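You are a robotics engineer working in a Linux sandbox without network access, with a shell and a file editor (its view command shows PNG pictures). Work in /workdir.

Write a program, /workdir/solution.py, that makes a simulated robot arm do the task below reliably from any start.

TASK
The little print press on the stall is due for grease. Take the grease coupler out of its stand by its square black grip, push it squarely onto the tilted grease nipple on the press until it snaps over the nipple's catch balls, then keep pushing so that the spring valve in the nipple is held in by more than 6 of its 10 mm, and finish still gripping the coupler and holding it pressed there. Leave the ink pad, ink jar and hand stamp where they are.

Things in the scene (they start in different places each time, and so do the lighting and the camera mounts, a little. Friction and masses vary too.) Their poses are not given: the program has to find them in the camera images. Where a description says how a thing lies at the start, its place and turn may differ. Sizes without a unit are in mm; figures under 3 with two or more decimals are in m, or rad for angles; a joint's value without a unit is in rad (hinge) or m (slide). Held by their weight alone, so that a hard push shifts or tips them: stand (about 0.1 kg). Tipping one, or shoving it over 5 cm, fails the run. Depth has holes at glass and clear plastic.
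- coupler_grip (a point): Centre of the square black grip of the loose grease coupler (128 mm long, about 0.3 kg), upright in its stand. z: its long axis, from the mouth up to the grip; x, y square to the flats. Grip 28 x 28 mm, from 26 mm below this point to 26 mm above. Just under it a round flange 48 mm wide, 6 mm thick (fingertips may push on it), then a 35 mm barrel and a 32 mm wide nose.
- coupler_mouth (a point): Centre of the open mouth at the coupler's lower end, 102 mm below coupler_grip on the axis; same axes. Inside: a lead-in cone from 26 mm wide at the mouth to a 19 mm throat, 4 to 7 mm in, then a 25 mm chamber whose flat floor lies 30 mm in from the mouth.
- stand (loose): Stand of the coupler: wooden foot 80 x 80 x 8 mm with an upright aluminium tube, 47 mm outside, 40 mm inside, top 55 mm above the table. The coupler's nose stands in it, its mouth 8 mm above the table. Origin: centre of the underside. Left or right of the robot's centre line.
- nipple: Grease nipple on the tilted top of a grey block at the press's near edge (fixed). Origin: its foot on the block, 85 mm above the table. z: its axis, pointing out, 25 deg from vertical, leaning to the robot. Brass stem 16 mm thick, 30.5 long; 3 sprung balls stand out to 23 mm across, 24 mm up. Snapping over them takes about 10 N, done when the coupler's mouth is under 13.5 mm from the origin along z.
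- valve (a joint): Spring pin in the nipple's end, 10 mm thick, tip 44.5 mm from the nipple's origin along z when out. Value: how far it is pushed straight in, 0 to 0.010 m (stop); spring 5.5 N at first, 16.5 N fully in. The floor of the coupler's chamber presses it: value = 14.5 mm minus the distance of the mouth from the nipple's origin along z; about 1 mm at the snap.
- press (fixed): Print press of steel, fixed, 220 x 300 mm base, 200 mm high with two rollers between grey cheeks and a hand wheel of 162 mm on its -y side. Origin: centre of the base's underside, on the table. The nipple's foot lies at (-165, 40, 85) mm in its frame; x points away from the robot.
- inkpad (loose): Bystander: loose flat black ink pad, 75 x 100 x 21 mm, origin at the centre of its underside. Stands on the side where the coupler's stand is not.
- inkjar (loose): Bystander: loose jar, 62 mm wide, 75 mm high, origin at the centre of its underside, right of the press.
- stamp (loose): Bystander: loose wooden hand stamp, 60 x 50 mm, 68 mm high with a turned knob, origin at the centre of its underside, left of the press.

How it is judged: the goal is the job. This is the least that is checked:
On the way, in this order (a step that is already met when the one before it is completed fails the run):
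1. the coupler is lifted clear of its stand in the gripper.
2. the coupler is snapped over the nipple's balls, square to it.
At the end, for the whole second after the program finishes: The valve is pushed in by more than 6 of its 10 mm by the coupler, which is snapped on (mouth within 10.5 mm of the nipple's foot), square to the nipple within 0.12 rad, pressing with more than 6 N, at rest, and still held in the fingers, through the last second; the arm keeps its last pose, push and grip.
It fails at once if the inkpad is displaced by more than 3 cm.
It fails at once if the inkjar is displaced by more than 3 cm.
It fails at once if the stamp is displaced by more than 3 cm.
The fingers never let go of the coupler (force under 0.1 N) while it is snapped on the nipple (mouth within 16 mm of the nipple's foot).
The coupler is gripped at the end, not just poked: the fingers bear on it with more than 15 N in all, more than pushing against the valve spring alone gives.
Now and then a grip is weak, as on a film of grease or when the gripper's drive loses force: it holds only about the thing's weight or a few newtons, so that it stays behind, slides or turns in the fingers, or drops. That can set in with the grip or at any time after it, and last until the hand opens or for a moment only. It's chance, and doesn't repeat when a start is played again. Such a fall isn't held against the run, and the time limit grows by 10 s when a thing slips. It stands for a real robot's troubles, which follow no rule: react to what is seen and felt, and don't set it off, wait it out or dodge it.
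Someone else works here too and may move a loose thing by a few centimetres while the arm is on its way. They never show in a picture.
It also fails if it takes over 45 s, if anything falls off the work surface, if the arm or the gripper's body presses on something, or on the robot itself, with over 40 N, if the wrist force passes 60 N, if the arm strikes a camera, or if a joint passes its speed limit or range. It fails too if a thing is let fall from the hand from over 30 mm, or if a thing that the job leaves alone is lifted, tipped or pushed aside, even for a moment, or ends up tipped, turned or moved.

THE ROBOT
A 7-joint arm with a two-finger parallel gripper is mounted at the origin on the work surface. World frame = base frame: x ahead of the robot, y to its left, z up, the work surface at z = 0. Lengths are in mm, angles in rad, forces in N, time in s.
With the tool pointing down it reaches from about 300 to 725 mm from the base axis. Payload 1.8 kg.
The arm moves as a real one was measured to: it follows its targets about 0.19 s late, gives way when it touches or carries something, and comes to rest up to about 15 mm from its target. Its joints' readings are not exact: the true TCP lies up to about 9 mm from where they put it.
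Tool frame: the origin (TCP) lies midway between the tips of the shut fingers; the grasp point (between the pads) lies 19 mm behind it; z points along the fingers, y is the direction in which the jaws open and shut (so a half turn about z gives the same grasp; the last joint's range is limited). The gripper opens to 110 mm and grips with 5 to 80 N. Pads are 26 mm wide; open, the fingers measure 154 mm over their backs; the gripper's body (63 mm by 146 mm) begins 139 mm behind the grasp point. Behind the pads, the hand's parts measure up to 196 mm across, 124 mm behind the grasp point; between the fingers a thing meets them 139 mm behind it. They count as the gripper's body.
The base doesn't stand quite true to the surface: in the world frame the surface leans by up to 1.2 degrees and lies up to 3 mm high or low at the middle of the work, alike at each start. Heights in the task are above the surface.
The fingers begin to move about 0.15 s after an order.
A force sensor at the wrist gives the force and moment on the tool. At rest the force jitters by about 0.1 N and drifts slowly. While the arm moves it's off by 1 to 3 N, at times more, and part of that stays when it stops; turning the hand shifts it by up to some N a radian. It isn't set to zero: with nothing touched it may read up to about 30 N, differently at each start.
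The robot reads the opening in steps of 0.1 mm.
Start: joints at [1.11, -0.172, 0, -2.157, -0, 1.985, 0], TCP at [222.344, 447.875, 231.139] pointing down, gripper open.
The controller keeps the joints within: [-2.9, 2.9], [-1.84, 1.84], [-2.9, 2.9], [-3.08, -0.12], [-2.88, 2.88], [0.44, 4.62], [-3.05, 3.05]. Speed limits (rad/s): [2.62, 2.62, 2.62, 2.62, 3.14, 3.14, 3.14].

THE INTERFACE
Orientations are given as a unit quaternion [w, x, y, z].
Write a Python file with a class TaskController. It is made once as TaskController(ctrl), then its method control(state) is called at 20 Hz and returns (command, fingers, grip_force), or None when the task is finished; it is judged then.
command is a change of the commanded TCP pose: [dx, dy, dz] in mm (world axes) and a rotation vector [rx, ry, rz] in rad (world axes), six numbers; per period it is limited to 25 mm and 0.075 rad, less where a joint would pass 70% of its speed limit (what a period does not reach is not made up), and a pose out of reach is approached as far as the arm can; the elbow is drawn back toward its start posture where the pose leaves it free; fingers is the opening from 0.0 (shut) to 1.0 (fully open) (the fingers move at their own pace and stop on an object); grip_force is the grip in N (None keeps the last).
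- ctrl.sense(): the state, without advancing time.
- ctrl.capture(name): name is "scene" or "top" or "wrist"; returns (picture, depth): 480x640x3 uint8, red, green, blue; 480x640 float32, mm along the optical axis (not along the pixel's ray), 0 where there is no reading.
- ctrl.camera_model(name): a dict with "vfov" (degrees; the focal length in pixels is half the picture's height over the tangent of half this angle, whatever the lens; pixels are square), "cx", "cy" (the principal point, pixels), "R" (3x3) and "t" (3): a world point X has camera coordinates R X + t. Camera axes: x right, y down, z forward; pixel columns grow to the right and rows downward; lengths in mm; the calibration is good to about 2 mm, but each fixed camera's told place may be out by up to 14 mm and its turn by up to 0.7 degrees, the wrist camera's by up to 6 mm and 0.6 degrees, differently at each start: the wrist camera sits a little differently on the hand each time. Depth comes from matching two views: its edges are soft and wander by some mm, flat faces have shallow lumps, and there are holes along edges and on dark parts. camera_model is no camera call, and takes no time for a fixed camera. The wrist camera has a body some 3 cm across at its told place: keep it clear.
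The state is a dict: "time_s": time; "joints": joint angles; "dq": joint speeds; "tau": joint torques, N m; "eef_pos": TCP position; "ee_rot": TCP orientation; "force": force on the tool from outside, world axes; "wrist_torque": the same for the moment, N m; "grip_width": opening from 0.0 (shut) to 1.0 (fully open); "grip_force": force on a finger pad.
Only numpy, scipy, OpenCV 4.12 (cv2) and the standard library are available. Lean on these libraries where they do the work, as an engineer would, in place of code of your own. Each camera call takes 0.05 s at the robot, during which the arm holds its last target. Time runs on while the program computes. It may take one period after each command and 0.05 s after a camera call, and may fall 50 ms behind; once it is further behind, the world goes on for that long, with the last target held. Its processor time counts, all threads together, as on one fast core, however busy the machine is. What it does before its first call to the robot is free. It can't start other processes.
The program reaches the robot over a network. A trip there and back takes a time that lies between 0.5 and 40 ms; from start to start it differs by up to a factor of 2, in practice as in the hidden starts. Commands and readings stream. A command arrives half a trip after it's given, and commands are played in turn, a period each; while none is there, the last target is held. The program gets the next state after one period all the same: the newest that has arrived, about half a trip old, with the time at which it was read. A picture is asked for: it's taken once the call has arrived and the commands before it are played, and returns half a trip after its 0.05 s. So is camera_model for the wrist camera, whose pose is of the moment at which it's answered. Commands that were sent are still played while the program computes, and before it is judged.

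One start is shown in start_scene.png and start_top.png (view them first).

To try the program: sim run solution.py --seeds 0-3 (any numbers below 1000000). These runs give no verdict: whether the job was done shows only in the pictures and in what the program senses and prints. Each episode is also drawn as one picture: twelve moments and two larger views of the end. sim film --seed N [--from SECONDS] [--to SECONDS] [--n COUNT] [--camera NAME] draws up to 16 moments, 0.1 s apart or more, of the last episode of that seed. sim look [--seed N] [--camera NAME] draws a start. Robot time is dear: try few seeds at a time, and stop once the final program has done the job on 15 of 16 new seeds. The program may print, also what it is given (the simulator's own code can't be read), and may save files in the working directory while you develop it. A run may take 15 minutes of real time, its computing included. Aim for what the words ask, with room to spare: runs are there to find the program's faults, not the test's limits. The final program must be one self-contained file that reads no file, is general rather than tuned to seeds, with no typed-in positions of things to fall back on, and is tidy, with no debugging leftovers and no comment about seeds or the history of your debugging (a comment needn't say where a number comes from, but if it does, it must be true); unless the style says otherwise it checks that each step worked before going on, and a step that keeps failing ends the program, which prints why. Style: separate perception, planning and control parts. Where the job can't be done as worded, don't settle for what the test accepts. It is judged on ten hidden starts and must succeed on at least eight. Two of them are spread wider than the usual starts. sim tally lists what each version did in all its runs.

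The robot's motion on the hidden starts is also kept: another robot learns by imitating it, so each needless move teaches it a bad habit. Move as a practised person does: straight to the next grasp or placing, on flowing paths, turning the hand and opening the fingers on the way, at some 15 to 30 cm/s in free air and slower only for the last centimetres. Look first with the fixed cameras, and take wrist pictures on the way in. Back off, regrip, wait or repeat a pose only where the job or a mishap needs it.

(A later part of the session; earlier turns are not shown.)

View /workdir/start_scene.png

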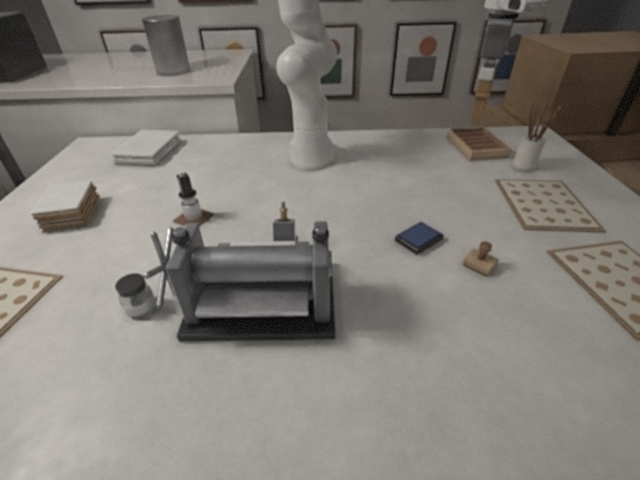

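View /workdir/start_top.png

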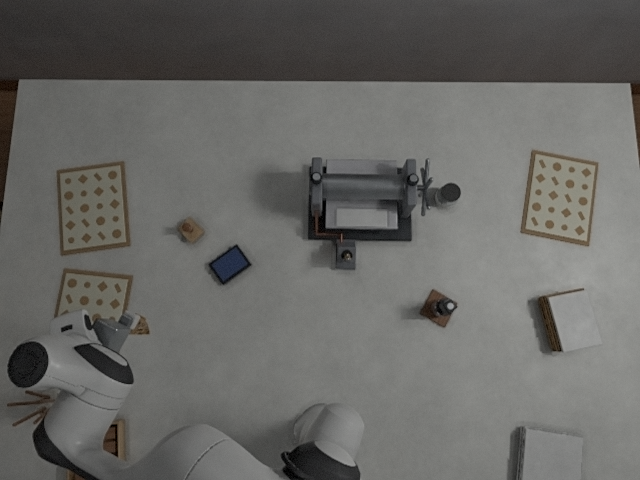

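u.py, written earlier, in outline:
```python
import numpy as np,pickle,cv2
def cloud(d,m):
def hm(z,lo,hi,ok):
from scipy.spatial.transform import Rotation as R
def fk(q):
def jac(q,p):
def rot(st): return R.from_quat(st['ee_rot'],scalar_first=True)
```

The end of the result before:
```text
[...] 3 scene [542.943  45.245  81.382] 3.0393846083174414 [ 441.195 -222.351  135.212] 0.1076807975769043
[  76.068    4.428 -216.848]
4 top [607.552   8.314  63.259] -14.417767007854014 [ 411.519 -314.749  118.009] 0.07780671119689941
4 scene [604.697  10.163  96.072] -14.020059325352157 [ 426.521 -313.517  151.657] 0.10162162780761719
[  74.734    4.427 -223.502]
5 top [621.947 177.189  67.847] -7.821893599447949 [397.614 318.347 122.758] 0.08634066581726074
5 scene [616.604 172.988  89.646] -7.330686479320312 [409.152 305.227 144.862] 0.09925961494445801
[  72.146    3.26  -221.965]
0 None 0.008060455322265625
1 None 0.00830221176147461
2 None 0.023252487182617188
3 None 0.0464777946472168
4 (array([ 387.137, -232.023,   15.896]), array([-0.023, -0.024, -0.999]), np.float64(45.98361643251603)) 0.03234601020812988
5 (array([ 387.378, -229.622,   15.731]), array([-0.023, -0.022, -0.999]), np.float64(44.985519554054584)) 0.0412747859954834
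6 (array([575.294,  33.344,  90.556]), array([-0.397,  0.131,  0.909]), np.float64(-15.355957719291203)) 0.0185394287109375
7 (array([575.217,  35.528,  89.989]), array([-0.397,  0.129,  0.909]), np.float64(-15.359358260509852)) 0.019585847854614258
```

```bash
cd /workdir; cat > src/3_planning.py <<'E'
# ======================================================================================
# Planning
# ======================================================================================

TRAVEL_SPEED = 270.0
TURN_SPEED = 1.1
ACCELERATION = 600.0
TIP_GAP = 2.0               # left between fingertips and flange when grasping


class Path:
    """Straight out, round one curve, and straight in; the turning is done on the curve.

    lead_out is the first straight's shift from the start, lead_in the last one's start as
    seen from the goal. `gate` is the distance along the path at which the last one begins.
    """

    def __init__(self, start, lead_out, lead_in, goal, bulge, entry_speed, end_speed=0.0):
        a, d = start.p + lead_out, goal.p + lead_in
        bulge = min(bulge, 0.5 * np.linalg.norm(np.cross(d - a, unit(lead_in))))
        c = d + bulge * unit(lead_in)
        b = a + bulge * unit(lead_out) if lead_out.any() else a + (c - a) / 3
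        u = np.linspace(0, 1, 60)[:, None]
        curve = (1 - u) ** 3 * a + 3 * u * (1 - u) * ((1 - u) * b + u * c) + u ** 3 * d
        points = np.vstack([np.linspace(start.p, a, 15)[:-1], curve,
                            np.linspace(d, goal.p, 30)[1:]])
        steps = np.linalg.norm(np.diff(points, axis=0), axis=1) + 1e-4
        self.goal = goal
        self.marks = np.r_[0, np.cumsum(steps)]
        self.clear, self.gate, self.length = self.marks[[14, -30, -1]]
        share = np.clip((self.marks - self.clear) / (0.92 * (self.gate - self.clear)), 0, 1)
        unturned = np.outer(1 - share ** 2 * (3 - 2 * share), (start - goal)[3:])
        self.offsets = np.c_[points - goal.p, unturned]

        twist = np.linalg.norm(np.gradient(unturned, self.marks, axis=0), axis=1)
        self.speeds = np.minimum(TRAVEL_SPEED, TURN_SPEED / (twist + 1e-9))
        self.speeds[-30:] = entry_speed
        self.speeds[-1] = end_speed
        for k in range(len(steps) - 1, -1, -1):
            self.speeds[k] = min(self.speeds[k],
                                 np.sqrt(self.speeds[k + 1] ** 2 + ACCELERATION * steps[k]))

    def pose(self, distance):
        return self.goal + np.array([np.interp(distance, self.marks, o) for o in self.offsets.T])


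class Course:
    """Runs along a path in time, and bends it smoothly toward a goal that is corrected."""

    def __init__(self, path):
        self.path = path
        self.goal = path.goal
        self.distance = 0.0
        self.speed = 0.0
        self.bend = np.zeros(6)
        self.bend_rate = np.zeros(6)

    @property
    def pending(self):
        """Shift and turn of the correction that are still to be made."""
        rest = (self.goal - self.path.goal) - self.bend
        return np.linalg.norm(rest[:3]), np.linalg.norm(rest[3:])

    @property
    def finished(self):
        return self.distance >= self.path.length

    def advance(self, dt, gate_opens_in=0.0):
        """The pose dt later, slowing so as not to reach the gate before it opens."""
        path = self.path
        wanted = max(np.interp(self.distance + self.speed * dt, path.marks, path.speeds),
                     min(15.0, np.interp(self.distance, path.marks, path.speeds) + 5))
        if gate_opens_in > 0:
            wanted = min(wanted, max(path.gate - self.distance, 0) / gate_opens_in)
        self.speed = np.clip(wanted, self.speed - 2 * ACCELERATION * dt,
                             self.speed + ACCELERATION * dt)
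        self.distance = min(self.distance + self.speed * dt, path.length)

        rate = 5.0 * ((self.goal - path.goal) - self.bend)
        rate[:3] /= max(1, np.linalg.norm(rate[:3]) / 120)
        rate[3:] /= max(1, np.linalg.norm(rate[3:]) / 0.9)
        self.bend_rate += 0.5 * (rate - self.bend_rate)
        self.bend += self.bend_rate * dt
        return path.pose(self.distance) + self.bend


def docking_side(nipple, coupler_place):
    """+1 or -1: the side of the press's y axis on which the wrist camera leads the carry."""
    return 1 if nipple.local(coupler_place)[1] < 0 else -1


def docked(nipple, roll, height):
    """The coupler's pose on the nipple's axis with its mouth at that height."""
    return nipple @ Pose(height * Z, turn(roll * Z) @ turn(np.pi * X))


def standing_grasp(coupler, wanted_heading):
    """TCP pose on the pair of flats nearest the wanted heading, fingertips at the flange."""
    quarters = np.round(wrap(heading(coupler.x) - wanted_heading) / (np.pi / 2))
    return coupler @ Pose(-(MOUTH_TO_GRIP + TIP_GAP) * Z, turn(quarters * np.pi / 2 * Z))


def grasp_heading(now, docking, place):
    """Halfway from the hand's heading to the docking one, within the last joint's range."""
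    room = JOINT_HIGH[6] - np.pi / 4 - 0.35
    return np.clip((now + docking) / 2, heading(place) - room, heading(place) + room)


def in_sight(mount, point, opening):
    """Whether a point (tool frame) is well inside the wrist picture and not behind a finger."""
    x, y, z = mount.local(point)
    if abs(x) > 0.55 * z or abs(y) > 0.38 * z:
        return False
    ray = np.linspace(mount.p, point, 60)
    return not np.any((abs(ray[:, 0]) < 24) & (abs(ray[:, 1]) > opening / 2 - 14) & (ray[:, 2] < 0))


E
cat > src/4_control.py <<'E'
# ======================================================================================
# Control
# ======================================================================================

# How far each joint's target must lead it, backward and forward, before it moves; kept
# somewhat under the measured values so that the compensation cannot drive the joint.
STICTION_LOW = np.array([-0.003, -0.026, -0.003, -0.017, -0.006, -0.015, -0.009])
STICTION_HIGH = np.array([0.003, 0.002, 0.003, 0.004, 0.006, 0.015, 0.009])
# The arm is about where the mean of its targets of these ages puts it.
LAGS = 0.115 - 0.12 * np.log(1 - (np.arange(8) + 0.5) / 8)
JOINT_STEP = 0.6 * PERIOD * np.array([2.62] * 4 + [3.14] * 3)
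LEVER = np.r_[np.ones(3), np.full(3, 200.0)]    # weighs turns against shifts
TRIM_GAIN = 2.5

GRIP_FORCE = 60.0
PUSH_FORCE = 23.0


class Arm:
    """Makes the TCP follow a reference pose in spite of joint stiction, sag and lag."""

    def __init__(self, state):
        self.read(state)
        self.reference = self.commanded = self.pose
        self.history = deque([(self.time - 1, self.pose)], maxlen=20)
        self.trim = np.zeros(6)
        self.lead = np.zeros(7)
        self.opening = FULL_OPENING
        self.grip_force = GRIP_FORCE

    def read(self, state):
        self.state = state
        self.time = state["time_s"]
        self.pose, self.jacobian = kinematics(state["joints"])
        self.force = np.asarray(state["force"])
        self.width = state["grip_width"] * FULL_OPENING
        self.squeeze = state["grip_force"]

    def tracking_error(self):
        """Where the arm should be by now, from where it is; mere lateness is left out."""
        times = [time for time, _ in self.history]
        picks = np.maximum(np.searchsorted(times, self.time - LAGS) - 1, 0)
        error = np.mean([self.history[k][1] - self.pose for k in picks], axis=0) * LEVER
        velocity = self.jacobian @ self.state["dq"] * LEVER
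        error -= velocity * (velocity @ error) / (velocity @ velocity + 60.0 ** 2)
        return error / LEVER

    def track(self, reference, error=None):
        """The command for this period. error, if given, is trimmed out in place of the
        tracking error."""
        if error is None:
            error = self.tracking_error()
        nudge = TRIM_GAIN * PERIOD * np.clip(error * LEVER, -8, 8) / LEVER
        self.trim = np.clip((self.trim + nudge) * LEVER, -30, 30) / LEVER
        inverse = np.linalg.pinv(self.jacobian)
        elbow_drift = (np.eye(7) - inverse @ self.jacobian) @ self.state["dq"] * PERIOD
        motion = inverse @ (reference - self.reference + nudge) + elbow_drift
        self.lead = np.clip(self.lead + np.clip(4 * motion, -0.008, 0.008),
                            STICTION_LOW, STICTION_HIGH)
        self.reference = reference
        self.history.append((self.time, reference))

        step = (reference + (self.trim + self.jacobian @ self.lead)) - self.commanded
        step /= max(1, np.linalg.norm(step[:3]) / 24, np.linalg.norm(step[3:]) / 0.073,
                    np.max(abs(inverse @ step) / JOINT_STEP))
        self.commanded = self.commanded + step
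        return step, self.opening / FULL_OPENING, self.grip_force

    def keep(self):
        """The command that leaves the arm's target as it is."""
        return np.zeros(6), self.opening / FULL_OPENING, self.grip_force


class Cameras:
    """Takes views; made while the arm is at rest with its fingers open."""

    def __init__(self, ctrl, arm):
        self.ctrl, self.arm = ctrl, arm
        self.wrist_model = ctrl.camera_model("wrist")
        told = arm.pose.inverse() @ camera_pose(self.wrist_model)
        self.mount = find_camera_mount(*ctrl.capture("wrist"), self.wrist_model, told)

    def fixed(self, name):
        model = self.ctrl.camera_model(name)
        return View(*self.ctrl.capture(name), model, camera_pose(model))

    def wrist(self):
        """A wrist view, and the TCP pose at the moment it was taken."""
        before = self.arm.state
        picture, depth = self.ctrl.capture("wrist")
        after = self.ctrl.sense()
        self.arm.read(after)
        times = [before["time_s"], max(after["time_s"], before["time_s"] + PERIOD)]
        joints = CubicHermiteSpline(times, [before["joints"], after["joints"]],
                                    [before["dq"], after["dq"]])(times[1] - PERIOD)
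        tcp = kinematics(joints)[0]
        return View(picture, depth, self.wrist_model, tcp @ self.mount), tcp


E
cat > src/5_task.py <<'E'
class TaskController:
    def __init__(self, ctrl):
        self.ctrl = ctrl
        self.arm = None
        self.steps = self.run()

    def control(self, state):
        if self.arm is None:
            self.arm = Arm(state)
        self.arm.read(state)
        try:
            return next(self.steps, None)
        except TaskError as error:
            print(f"Stopped at {self.arm.time:.1f} s: {error}")
            return None

    def run(self):
        arm = self.arm
        self.cameras = Cameras(self.ctrl, arm)
        view = self.cameras.fixed("top")
        self.table = find_table(view)
        self.press = find_press(view, self.table)
        self.nipple = nipple_on(self.press)
        end = find_standing_coupler(view, self.table, self.press)
        self.roll = docking_side(self.nipple, end) * np.pi / 2
        arm.read(self.ctrl.sense())
        yield from self.reach(end)
        yield from self.carry()
        yield from self.push()

    def reach(self, end):
        arm, up = self.arm, self.table.z
        wanted = grasp_heading(heading(arm.pose.x), heading(self.press.x) + self.roll, end)
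        coupler = Pose(end - COUPLER_LENGTH * up, axes(-up, turn(wanted * Z) @ X))
        course = Course(Path(arm.reference, np.zeros(3), 62 * up, standing_grasp(coupler, wanted), 100, 110))
        seen_from, looked = np.inf, -np.inf
        while not course.finished:
            away = np.linalg.norm(arm.pose.p - course.goal.p)
            shift, angle = course.pending
            wait = 0.5 if seen_from == np.inf else max((shift - 6) / 60, (angle - 0.2) / 0.7)
            look = (arm.time > looked + 0.3 and in_sight(self.cameras.mount, arm.pose.local(end), arm.width)
                    and (away < 220 if seen_from == np.inf else away < 80 < seen_from))
            yield arm.track(course.advance(PERIOD * (1.7 if look or arm.time < looked + 0.01 else 1), wait))
            if look:
                view, tcp = self.cameras.wrist()
                looked = arm.time
                found = find_grip(view, end)
                print('grip', arm.time, away, found and (found.p, np.degrees(heading(found.x))))
                if found:
                    coupler, seen_from = found, away
                    end = coupler.apply(-COUPLER_LENGTH * Z)
                    course.goal = standing_grasp(coupler, heading(course.goal.x))
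                    arm.opening = 80 if away > 80 else 50
        for _ in range(20):
            miss = course.goal.local(arm.pose.p)
            if np.linalg.norm(miss) < 4: break
            yield arm.track(course.advance(PERIOD))
        arm.opening = 0
        print('close', arm.time, miss)
        for _ in range(30):
            yield arm.track(course.advance(PERIOD))
            if arm.squeeze > 0.7 * GRIP_FORCE: break
        self.held = arm.pose.inverse() @ coupler
        print('closed', arm.time, arm.width, arm.squeeze, self.held.p, self.held.z)
        self.held = Pose(self.held.p * [1, 0, 1], axes(self.held.z * [1, 0, 1], X))

    def carry(self):
        arm = self.arm
        course = Course(Path(arm.reference @ self.held, 62 * self.table.z, 8 * self.nipple.z,
                             docked(self.nipple, self.roll, PIN_TIP + 4), 70, 45, 35))
        looks = [1e3, 130, 85, 68]
        looked = 0
        while not course.finished:
            mouth = (arm.pose @ self.held).p
            away = np.linalg.norm(mouth - self.nipple.p)
            look = looks and away < looks[0] and course.distance > 60
            wait = 0.5 if len(looks) > 2 else (course.pending[0] - 2) / 30
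            yield arm.track(course.advance(PERIOD * (1.7 if look or arm.time < looked + 0.01 else 1), wait) @ self.held.inverse())
            if look:
                view, tcp = self.cameras.wrist()
                looked = arm.time
                if looks.pop(0) < 500:
                    found = find_nipple(view, self.nipple)
                    print('nipple', arm.time, self.nipple.local(mouth), found and (found.p, np.degrees(heading(found.x))))
                    if found:
                        self.nipple = found
                        course.goal = docked(self.nipple, self.roll, PIN_TIP + 4)

    def push(self):
        arm, nipple = self.arm, self.nipple
        height = PIN_TIP + 4
        zero = [arm.force]
        for k in range(90):
            mouth = nipple.local((arm.pose @ self.held).p)
            if mouth[2] > PIN_TIP + 2: zero.append(arm.force)
            force = (arm.force - np.mean(zero, axis=0)) @ nipple.R
            height -= PERIOD * np.clip(1.6 * (PUSH_FORCE - force[2]), -10, 35)
            error = arm.tracking_error()
            side = np.r_[force[:2], 0]
            give = unit(side) * max(np.linalg.norm(side) - 2, 0) * 0.8
            error[:3] = nipple.R @ ((error[:3] @ nipple.R) * [1, 1, 0] + give)
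            if k % 4 == 0: print(round(arm.time, 2), mouth, force, (arm.pose @ self.held).z @ nipple.R, arm.squeeze)
            yield arm.track(docked(nipple, self.roll, height) @ self.held.inverse(), error)
        self.cameras.wrist()
E
cat > src/dev.py <<'E'


import pickle as _pk, os as _os, traceback as _tb
np.set_printoptions(precision=2, suppress=True, linewidth=200)
_Base = TaskController
_views = []
_w, _f = Cameras.wrist, Cameras.fixed
class _Ctrl:
    def __init__(s, c): s.c = c; s.sense = c.sense; s.camera_model = c.camera_model
    def capture(s, n): s.last = s.c.capture(n); return s.last
def _wrist(s):
    v, t = _w(s); _views.append(('wrist', s.arm.time, *s.ctrl.last, s.wrist_model, (v.pose.p, v.pose.R), (t.p, t.R))); return v, t
def _fixed(s, n):
    v = _f(s, n); _views.append((n, s.arm.time, *s.ctrl.last, s.ctrl.camera_model(n), (v.pose.p, v.pose.R), None)); return v
Cameras.wrist, Cameras.fixed = _wrist, _fixed
class TaskController(_Base):
    def __init__(s, c): super().__init__(_Ctrl(c)); s._log = []
    def _fault(s, out): return out
    def control(s, st):
        try: out = super().control(st)
        except Exception: print(_tb.format_exc()); out = None
        a = s.arm
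        s._log.append(dict(st, ref=(a.reference.p, a.reference.R), cmd=(a.commanded.p, a.commanded.R), trim=a.trim, lead=a.lead))
        if out is None:
            name = 'd/r_%d.pkl' % abs(s._log[0]['force'][0] * 1e6); print('LOG', name)
            n = getattr(s, 'nipple', None)
            _pk.dump((s._log, _views, n and (n.p, n.R)), open(name, 'wb'))
            return None
        return s._fault(out)
E
cat > go.sh <<'E'
#!/bin/bash
# usage: go.sh seeds [extra.py]
cd /workdir; cat src/[1-5]*.py > solution.py; cat solution.py src/dev.py $2 > dev.py
sim run dev.py --seeds $1 > out.txt; grep -v -e LOG -e '^  printed' out.txt | sed 's/peaks (.*limit)//'
awk '/^seed [0-9]+:/{s=$2; sub(":","",s)} /LOG/{system("mv " $2 " d/run" s ".pkl")}' out.txt
E
chmod +x go.sh; ./go.sh 4-5
```

```text
seed 4: ran (13.65 s, 0.08 s of it while the program computed)
  : {'wrist_N': 21.03, 'joint_speed': 0.42}
    grip 3.225 182.60313910324555 (array([ 420.04, -331.27,   18.12]), np.float64(15.974782599999772))
    grip 4.05 74.78921752619306 (array([ 417.11, -328.35,   15.88]), np.float64(15.968721673012011))
    close 4.65 [-0.75 -1.61  3.42]
    closed 4.95 25.67529411764706 59.81622993014753 [ 5.61 -3.99 79.74] [ 0.   -0.02  1.  ]
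    nipple 6.9083 [-26.57 -77.01  99.99] (array([605.49,   6.48,  90.03]), np.float64(-14.194400059779515))
    nipple 7.1833 [-30.54 -37.47  66.14] (array([605.51,   6.87,  90.83]), np.float64(-14.19537927430501))
    nipple 7.7583 [-2.71 -4.76 66.47] (array([606.23,   7.25,  91.29]), np.float64(-14.19413319420646))
    7.76 [-2.41 -6.41 59.08] [0. 0. 0.] [-0. -0. -1.] 59.828447433465044
    7.96 [-2.57 -5.58 48.21] [-0.73  0.54  0.3 ] [-0.01 -0.   -1.  ] 59.828680642458494
    8.16 [-0.46 -4.21 41.55] [ 0.12 -0.3   0.21] [-0.01 -0.   -1.  ] 59.828643961809576
    8.36 [-1.12 -3.07 34.09] [-0.46  0.32  0.47] [-0.01 -0.01 -1.  ] 59.82835486691329
    8.56 [-1.49 -0.89 26.21] [-0.3  -0.51  4.84] [-0. -0. -1.] 59.817448735484504
    8.76 [ 0.72 -0.97 22.59] [-1.6  -0.37  7.96] [ 0. -0. -1.] 59.82593559230736
    8.96 [ 1.04 -0.79 22.12] [-2.14 -0.49 10.05] [ 0.   -0.01 -1.  ] 59.827437360436306
    9.16 [ 0.63 -0.71 18.14] [-0.4   0.23  0.23] [ 0.   -0.01 -1.  ] 59.82640583595639
    9.36 [ 0.86 -0.16  9.89] [-2.27 -0.83 10.09] [ 0.  0. -1.] 59.823976100778964
    9.56 [ 1.99 -0.02  9.88] [-3.83 -1.2  11.52] [ 0.01 -0.   -1.  ] 59.84134807084047
    9.76 [ 1.77 -0.12  8.98] [-2.76 -0.88 12.11] [ 0.01 -0.   -1.  ] 59.83549443550146
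    9.96 [ 1.78 -0.03  7.76] [-3.16 -1.07 13.64] [ 0.01 -0.   -1.  ] 59.83539096003369
    10.16 [ 1.73 -0.    6.52] [-3.4  -0.81 14.94] [ 0.01 -0.   -1.  ] 59.835730103623064
    10.36 [1.66 0.05 5.41] [-3.43 -0.97 15.82] [ 0.01 -0.   -1.  ] 59.835520487504255
    10.56 [1.58 0.07 4.49] [-3.07 -1.03 16.91] [ 0.01  0.   -1.  ] 59.836172128307226
    10.76 [1.66 0.13 4.27] [-4.06 -1.34 19.8 ] [ 0.01  0.   -1.  ] 59.83765717355709
    10.96 [1.65 0.16 4.24] [-4.49 -1.67 22.24] [ 0.01  0.   -1.  ] 59.84049510921977
    11.16 [1.43 0.06 4.14] [-3.29 -1.41 23.47] [ 0.01  0.   -1.  ] 59.839974312653794
    11.36 [ 1.17 -0.02  4.08] [-2.14 -1.13 23.36] [ 0.  0. -1.] 59.85284132282686
    11.56 [ 1.18 -0.02  4.13] [-1.84 -0.79 21.06] [ 0.  0. -1.] 59.849247871825355
    11.76 [1.16 0.05 4.11] [-1.87 -1.15 22.15] [ 0.  0. -1.] 59.84690631939884
    11.96 [1.23 0.11 4.15] [-2.07 -1.26 21.43] [ 0.  0. -1.] 59.84551163859578
    12.16 [1.21 0.12 4.14] [-1.76 -1.3  21.42] [ 0.  0. -1.] 59.845314407175465
seed 5: ran (11.77 s, 0.08 s of it while the program computed)
  : {'wrist_N': 21.33, 'joint_speed': 0.4}
    grip 1.15 214.92554695169324 (array([402.27, 314.73,  17.76]), np.float64(50.001128836054406))
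    grip 2.3833 68.02408488619639 (array([399.55, 315.8 ,  14.92]), np.float64(49.999823732131205))
    close 2.9833 [-0.42  1.6   1.23]
    closed 3.2833 25.778823529411763 59.929566473119394 [-2.1   1.79 76.65] [-0.01  0.01  1.  ]
    nipple 5.05 [-59.12  24.33 110.8 ] (array([612.73, 180.69,  91.47]), np.float64(-5.847519318855518))
    nipple 5.2333 [-40.78   9.21  73.2 ] (array([612.51, 181.44,  91.45]), np.float64(-5.847223770053871))
    nipple 5.8667 [-3.95 -0.46 64.97] (array([612.49, 181.12,  90.98]), np.float64(-5.8476122087201725))
    5.87 [-4.67 -0.15 56.32] [0. 0. 0.] [-0. -0. -1.] 59.928148672405754
    6.07 [-6.68  1.11 46.13] [ 0.06 -0.13 -0.3 ] [-0.01 -0.   -1.  ] 59.92805894265743
    6.27 [-3.4  -0.34 40.41] [-0.2   0.4  -0.33] [-0. -0. -1.] 59.92810168191042
    6.47 [-0.1  -0.26 34.42] [ 0.19 -0.11 -0.17] [ 0. -0. -1.] 59.92813802032856
    6.67 [ 0.44  0.76 27.49] [ 0.59  0.36 -0.02] [ 0.  0. -1.] 59.92805022450632
    6.87 [ 0.21  0.27 22.36] [-2.33  0.6   6.08] [-0. -0. -1.] 59.96862507713331
    7.07 [ 0.58  0.25 22.06] [-3.02  0.16  9.09] [ 0. -0. -1.] 59.976154853376045
    7.27 [ 0.29  0.47 19.28] [-1.26  0.18  3.9 ] [ 0. -0. -1.] 59.97043660977624
    7.47 [0.47 0.75 9.79] [-1.55 -0.42  9.33] [ 0.  0. -1.] 59.96353219778493
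    7.67 [0.98 0.71 9.5 ] [-4.1   0.27 11.18] [ 0.  0. -1.] 59.977158182518906
    7.87 [0.84 0.69 8.52] [-2.71 -0.12 11.94] [ 0. -0. -1.] 59.976756374380784
    8.07 [0.78 0.68 7.37] [-2.84 -0.1  13.44] [ 0.01 -0.   -1.  ] 59.97684689866219
    8.27 [0.72 0.7  6.07] [-3.18 -0.04 14.83] [ 0.  0. -1.] 59.97257804552646
    8.47 [0.66 0.69 5.  ] [-3.16  0.08 15.95] [ 0.  0. -1.] 59.97348724404219
    8.67 [0.64 0.68 4.1 ] [-3.08 -0.   16.75] [ 0.  0. -1.] 59.971336761409475
    8.87 [0.73 0.69 4.04] [-3.93 -0.36 19.05] [ 0.  0. -1.] 59.97659822915011
    9.07 [0.73 0.66 4.02] [-4.09 -0.42 20.45] [ 0.  0. -1.] 59.97891116774554
    9.27 [0.67 0.62 3.95] [-3.65 -0.23 21.8 ] [ 0.  0. -1.] 59.9770933205582
    9.47 [0.66 0.6  3.92] [-3.76 -0.09 22.99] [ 0.  0. -1.] 59.979779631466954
    9.67 [0.64 0.57 3.89] [-3.56 -0.51 23.68] [ 0.  0. -1.] 59.98076142577702
    9.87 [0.55 0.54 3.85] [-2.97 -0.32 24.07] [ 0.  0. -1.] 59.977804773225216
    10.07 [0.51 0.54 3.83] [-2.78 -0.32 24.17] [ 0.  0. -1.] 59.97823807734676
    10.27 [0.52 0.52 3.84] [-3.07 -0.24 24.02] [ 0.  0. -1.] 59.978246854389
seed 4 drawn, picture: /workdir/pics/film_9_4.png
seed 5 drawn, picture: /workdir/pics/film_9_5.png
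2 run
```

```bash
cd /workdir; cat > pl.py <<'E'
import sys,pickle
from solution import *
from u import plot,hm
def load(s):
    log,vs,n=pickle.load(open(f'd/run{s}.pkl','rb'))
    out=[]
    for v in vs:
        w=View(v[2],v[3],v[4],Pose(*v[5]));w.name,w.t,w.rgb,w.tcp=v[0],v[1],v[2],v[6] and Pose(*v[6]);out.append(w)
    return log,out,n and Pose(*n)
if __name__=='__main__':
    ims=[];rows=[]
    for s in sys.argv[1:]:
        log,vs,n=load(s);t=[l['time_s'] for l in log]
        V=np.array([kinematics(l['joints'])[1]@l['dq'] for l in log])
        plot([(s+' v',t,np.c_[V[:,:3],np.linalg.norm(V[:,:3],axis=1)]),('w',t,V[:,3:]),('trim',t,[l['trim']*LEVER for l in log]),('F,grip/3,width/5',t,[np.r_[l['force']-log[0]['force'],l['grip_force']/3,l['grip_width']*22] for l in log])],'a.png',H=190);ims.append(cv2.imread('a.png'))
        w=[cv2.putText(cv2.resize(v.rgb[130:410,190:450,::-1],None,fx=1.5,fy=1.5),'%s %.2f'%(s,v.t),(5,20),0,.6,(0,0,255)) for v in vs if v.name=='wrist']
        w+=[w[0]*0]*(-len(w)%5);rows+=[np.hstack(w[i:i+5]) for i in range(0,len(w),5)]
    cv2.imwrite('a.png',np.vstack(ims));cv2.imwrite('b.png',np.vstack(rows))
E
python3 pl.py 4 5
```

View /workdir/a.png

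View /workdir/b.png

View /workdir/pics/film_9_5.png

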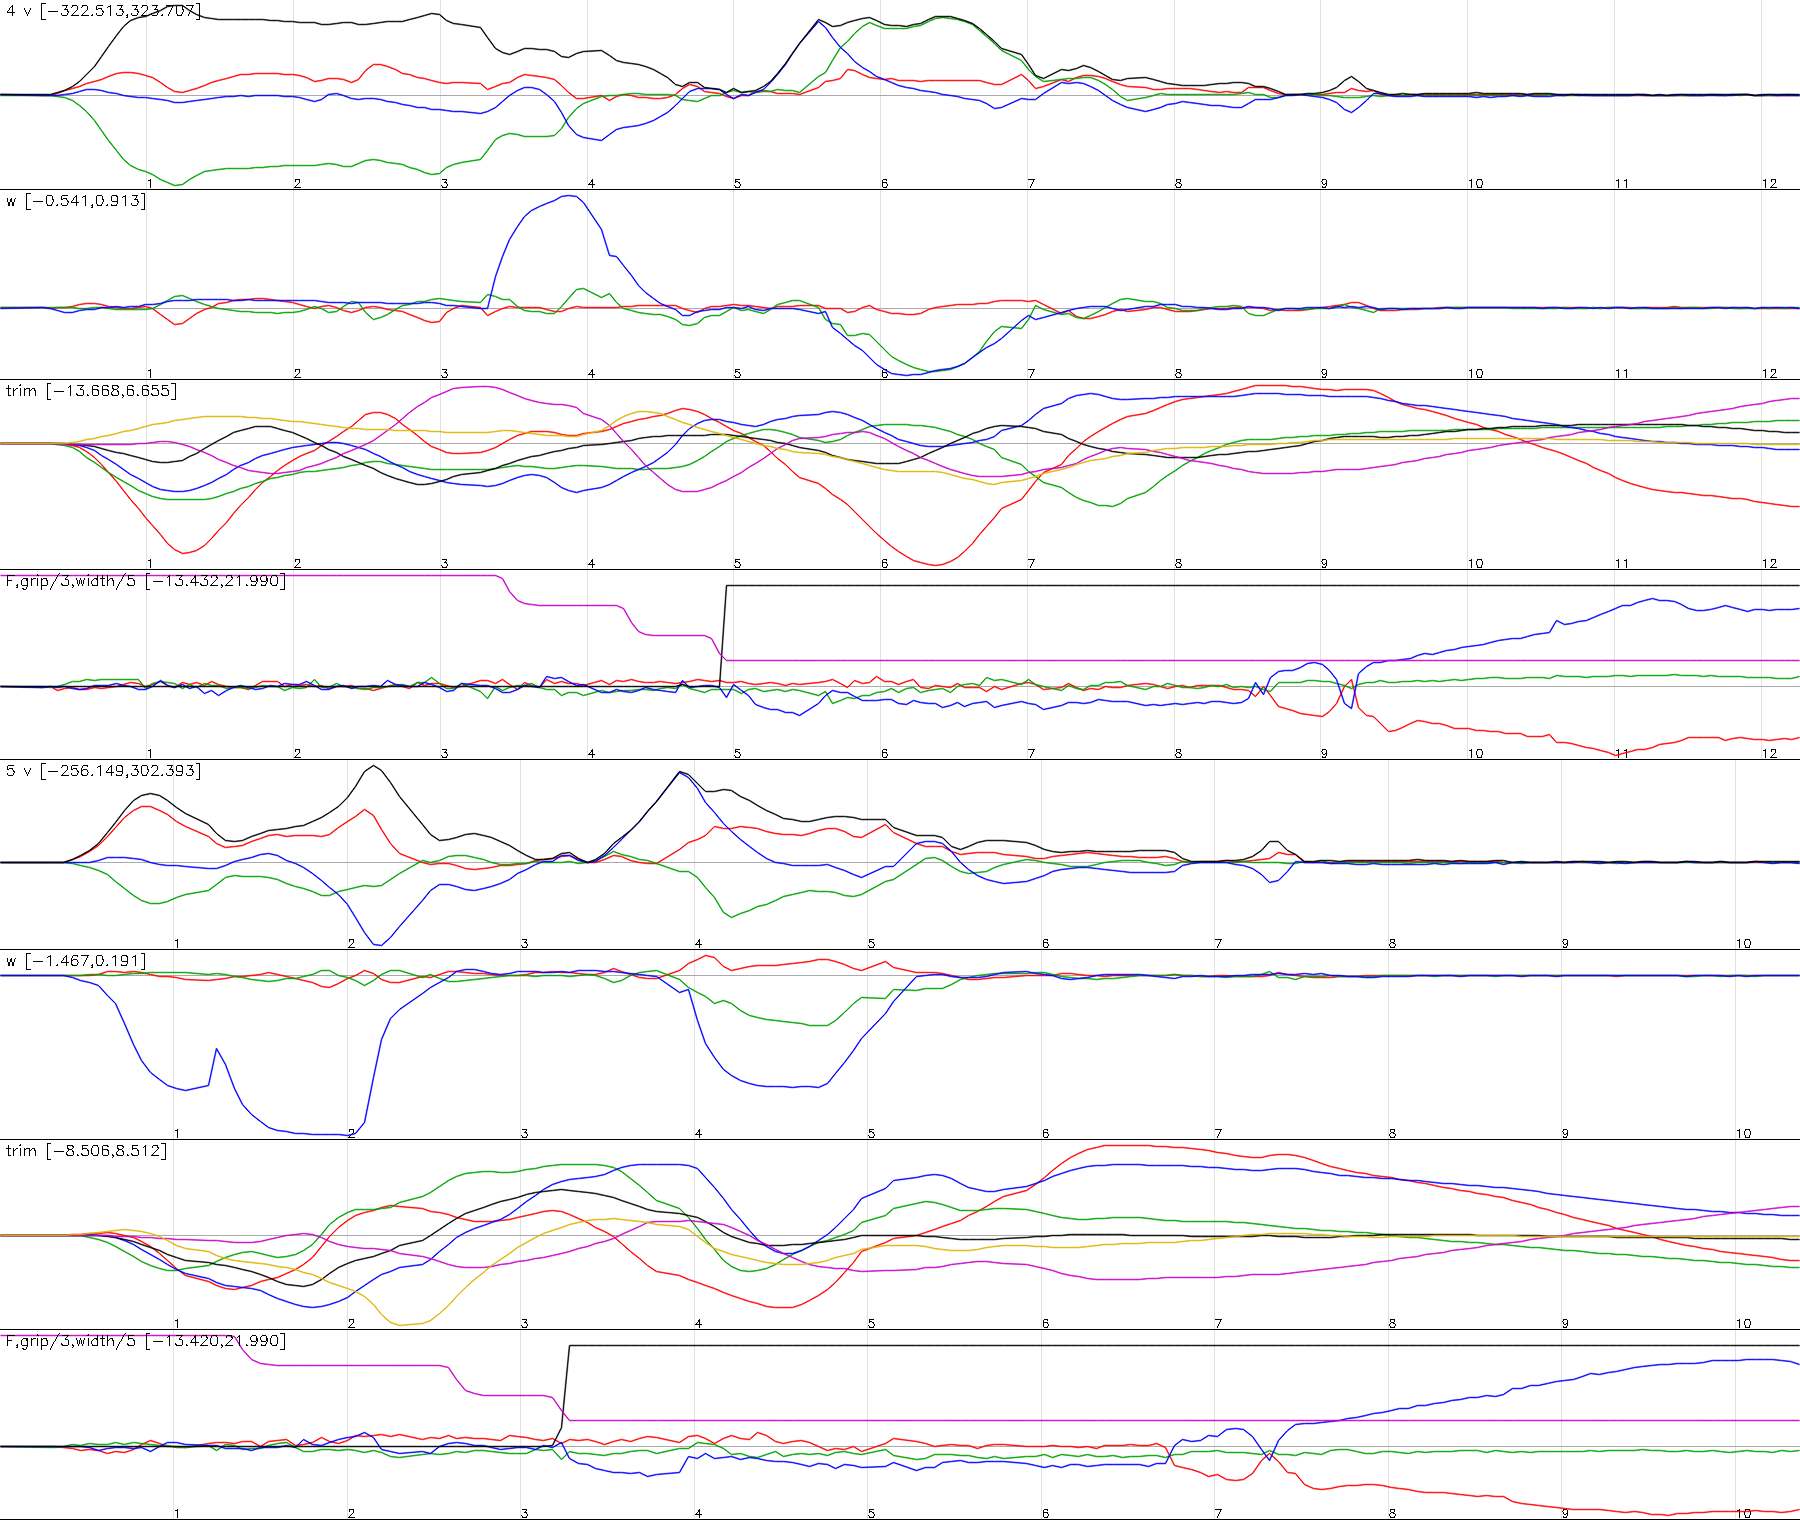

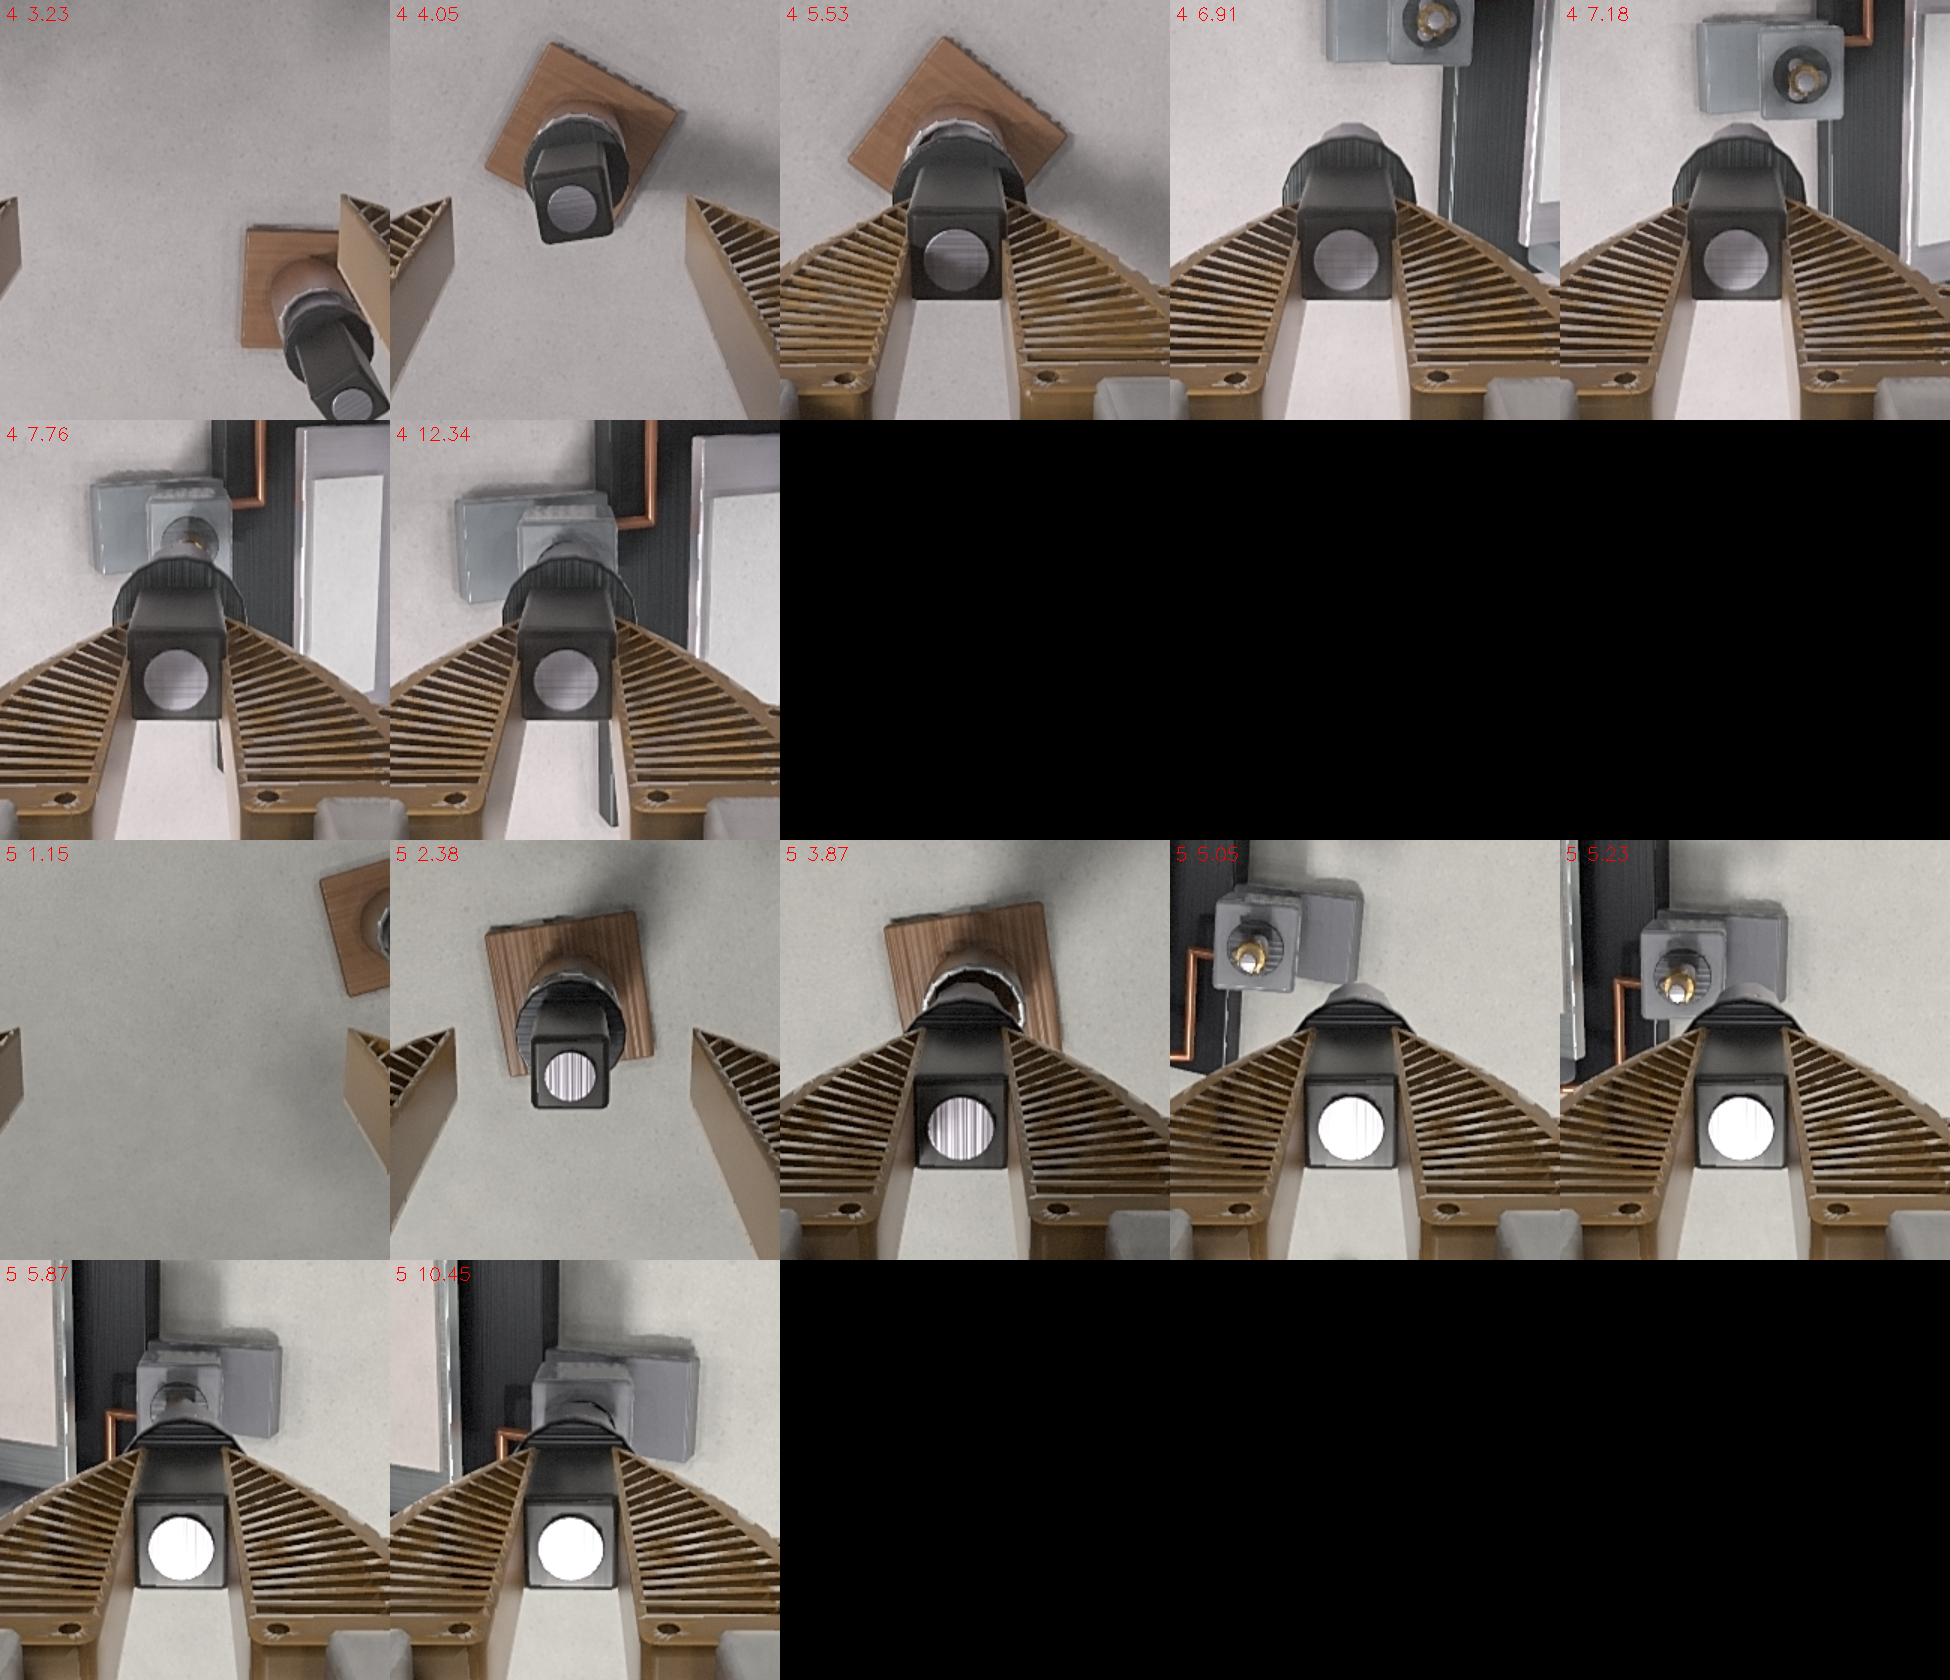

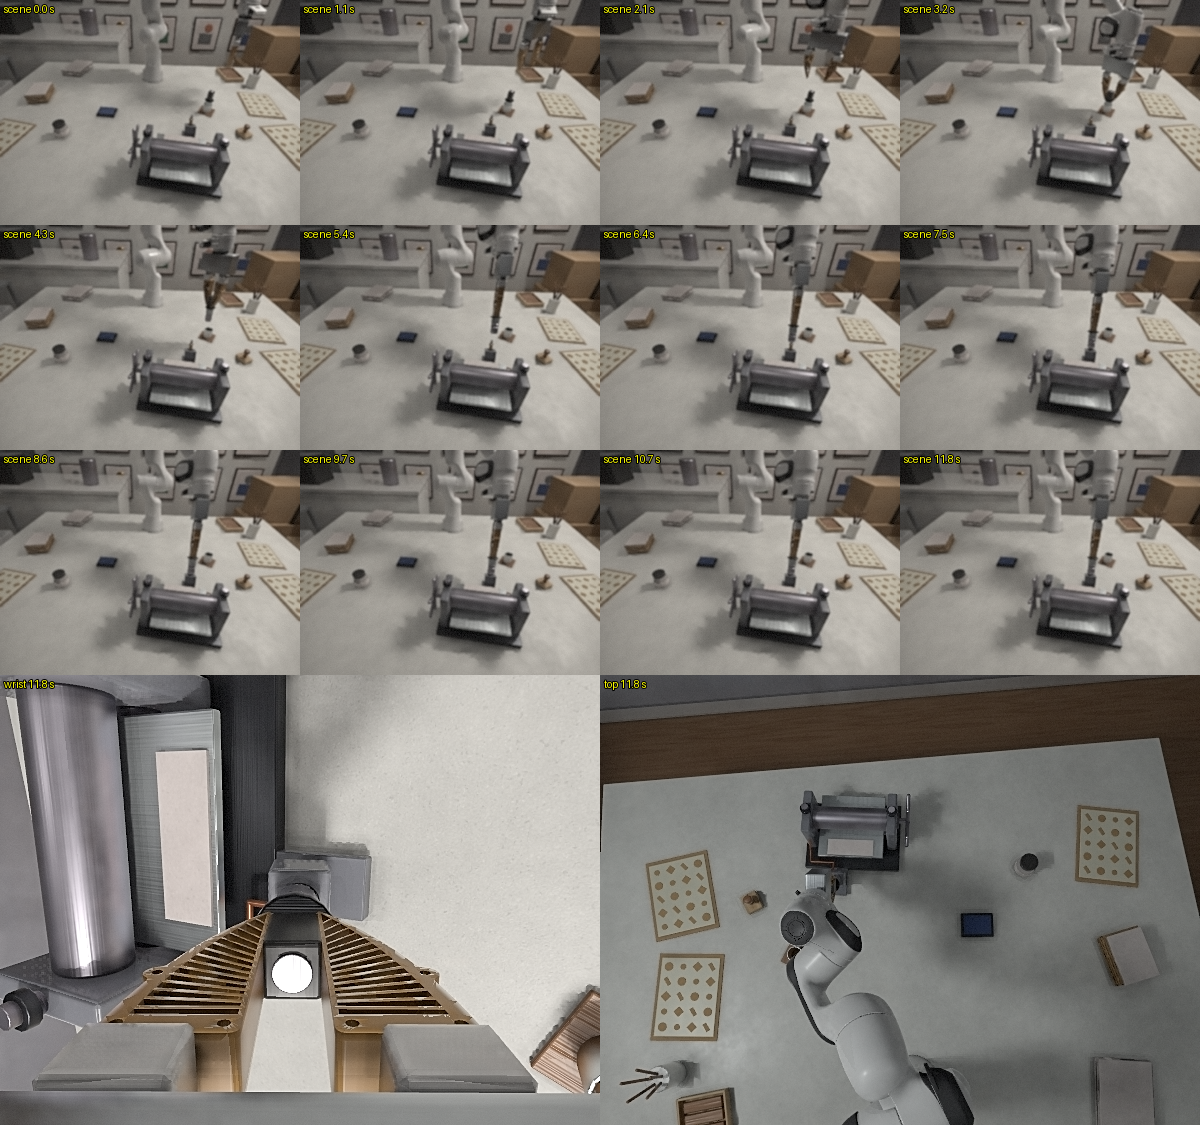

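```bash
cd /workdir; cat > idn.py <<'E'
from pl import *
np.set_printoptions(precision=4,suppress=True,linewidth=200)
Q0=np.array([1.11,-.172,0,-2.157,0,1.985,0])
def ik(q,goal,k):
    p,J=kinematics(q);q=q+(np.eye(7)-np.linalg.pinv(J)@J)@(k*(Q0-q))
    for _ in range(3):
        p,J=kinematics(q);q=q+np.linalg.pinv(J)@(goal-p)
    return q
if __name__=='__main__':
  logs=[load(s)[0][:n] for s,n in((4,155),(5,118))]
  l0=pickle.load(open('d/e0.pkl','rb'))[0];logs.append([dict(s,cmd=(p,Rotation.from_quat(r).as_matrix())) for s,p,r in l0])
  def qds(log,k):
    q=log[0]['joints'];o=[]
    for l in log: q=ik(q,Pose(*l['cmd']),k);o.append(q)
    return np.array(o)
  def resk(k):
    r=[]
    for log in logs:
        q=qds(log,k[0]);r+=list((q[:-5]-np.array([l['joints'] for l in log[5:]]))@[1,0,-1,0,0,0,0])
    return r
  f=least_squares(resk,[.03]);k=f.x[0];print(k,np.std(f.fun))
  im=np.full((900,1800,3),255,np.uint8)
  for log,c in zip(logs,[(0,0,255),(0,150,0),(255,0,0)]):
    t=np.array([l['time_s'] for l in log]);qd=qds(log,k);q=np.array([l['joints'] for l in log]);dq=np.array([l['dq'] for l in log])
    ts=np.r_[t[1:]-.05,t[-1]];ddq=np.gradient(dq,t,axis=0)
    tt=np.c_[ts,ts+.0499].ravel()+.033;qq=np.stack([np.vstack([qd[:1],qd[:-1]]),qd],1).reshape(-1,7)
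    for j in range(7):
        e=np.interp(t,tt,qq[:,j])-q[:,j];m=abs(dq[:,j])>.015
        A=np.c_[dq[:,j],ddq[:,j],dq[:,j]<0,dq[:,j]>0];x=np.linalg.lstsq(A[m],e[m])[0];print(j+1,x,(A[m]@x-e[m]).std().round(4))
        ox,oy=225+450*(j%4),225+450*(j//4);cv2.line(im,(ox-200,oy),(ox+200,oy),(200,)*3)
        for a,b in zip(dq[:,j],e-.15*dq[:,j]): cv2.circle(im,(int(ox+a*200),int(oy-b*4000)),2,c,-1)
    print()
  cv2.imwrite('a.png',im)
E
python3 idn.py
```

View /workdir/a.png

```text
1.9799993169058203 0.6309629274149199
1 [1.3155 0.1588 0.6862 0.7381] 0.3567
2 [ 0.3013  0.1356 -0.0899 -0.2956] 0.2402
3 [-0.1046 -0.0691 -0.1966 -0.6173] 0.2098
4 [0.2409 0.0205 0.0098 0.0292] 0.0302
5 [-0.0536  0.0445 -0.2718 -0.5705] 0.2497
6 [ 0.0796 -0.0013 -0.066  -0.1161] 0.0913
7 [0.2238 0.0646 0.2175 0.3437] 0.1849

1 [0.6838 0.046  0.1323 0.    ] 0.053
2 [ 0.2024  0.022  -0.0308 -0.0017] 0.0099
3 [ 0.8413  0.0438  0.0293 -0.0974] 0.0608
4 [ 0.1792  0.0242 -0.0196  0.0061] 0.0121
5 [ 0.0592  0.005  -0.0499  0.0245] 0.0171
6 [ 0.1847  0.0144 -0.0188  0.0173] 0.0102
7 [ 0.1678  0.011  -0.019   0.0485] 0.0135

1 [1.6543 0.1069 0.6926 0.633 ] 0.1802
2 [ 0.108   0.0472 -0.1292 -0.1165] 0.0741
3 [-1.5857  0.0098 -0.5726 -0.3888] 0.1777
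4 [0.3055 0.0223 0.0048 0.0202] 0.0133
5 [-1.2951 -0.0327 -0.4737 -0.258 ] 0.1379
6 [ 0.1378  0.0152 -0.0203 -0.0777] 0.0153
7 [0.5685 0.0313 0.2324 0.3358] 0.0583
```

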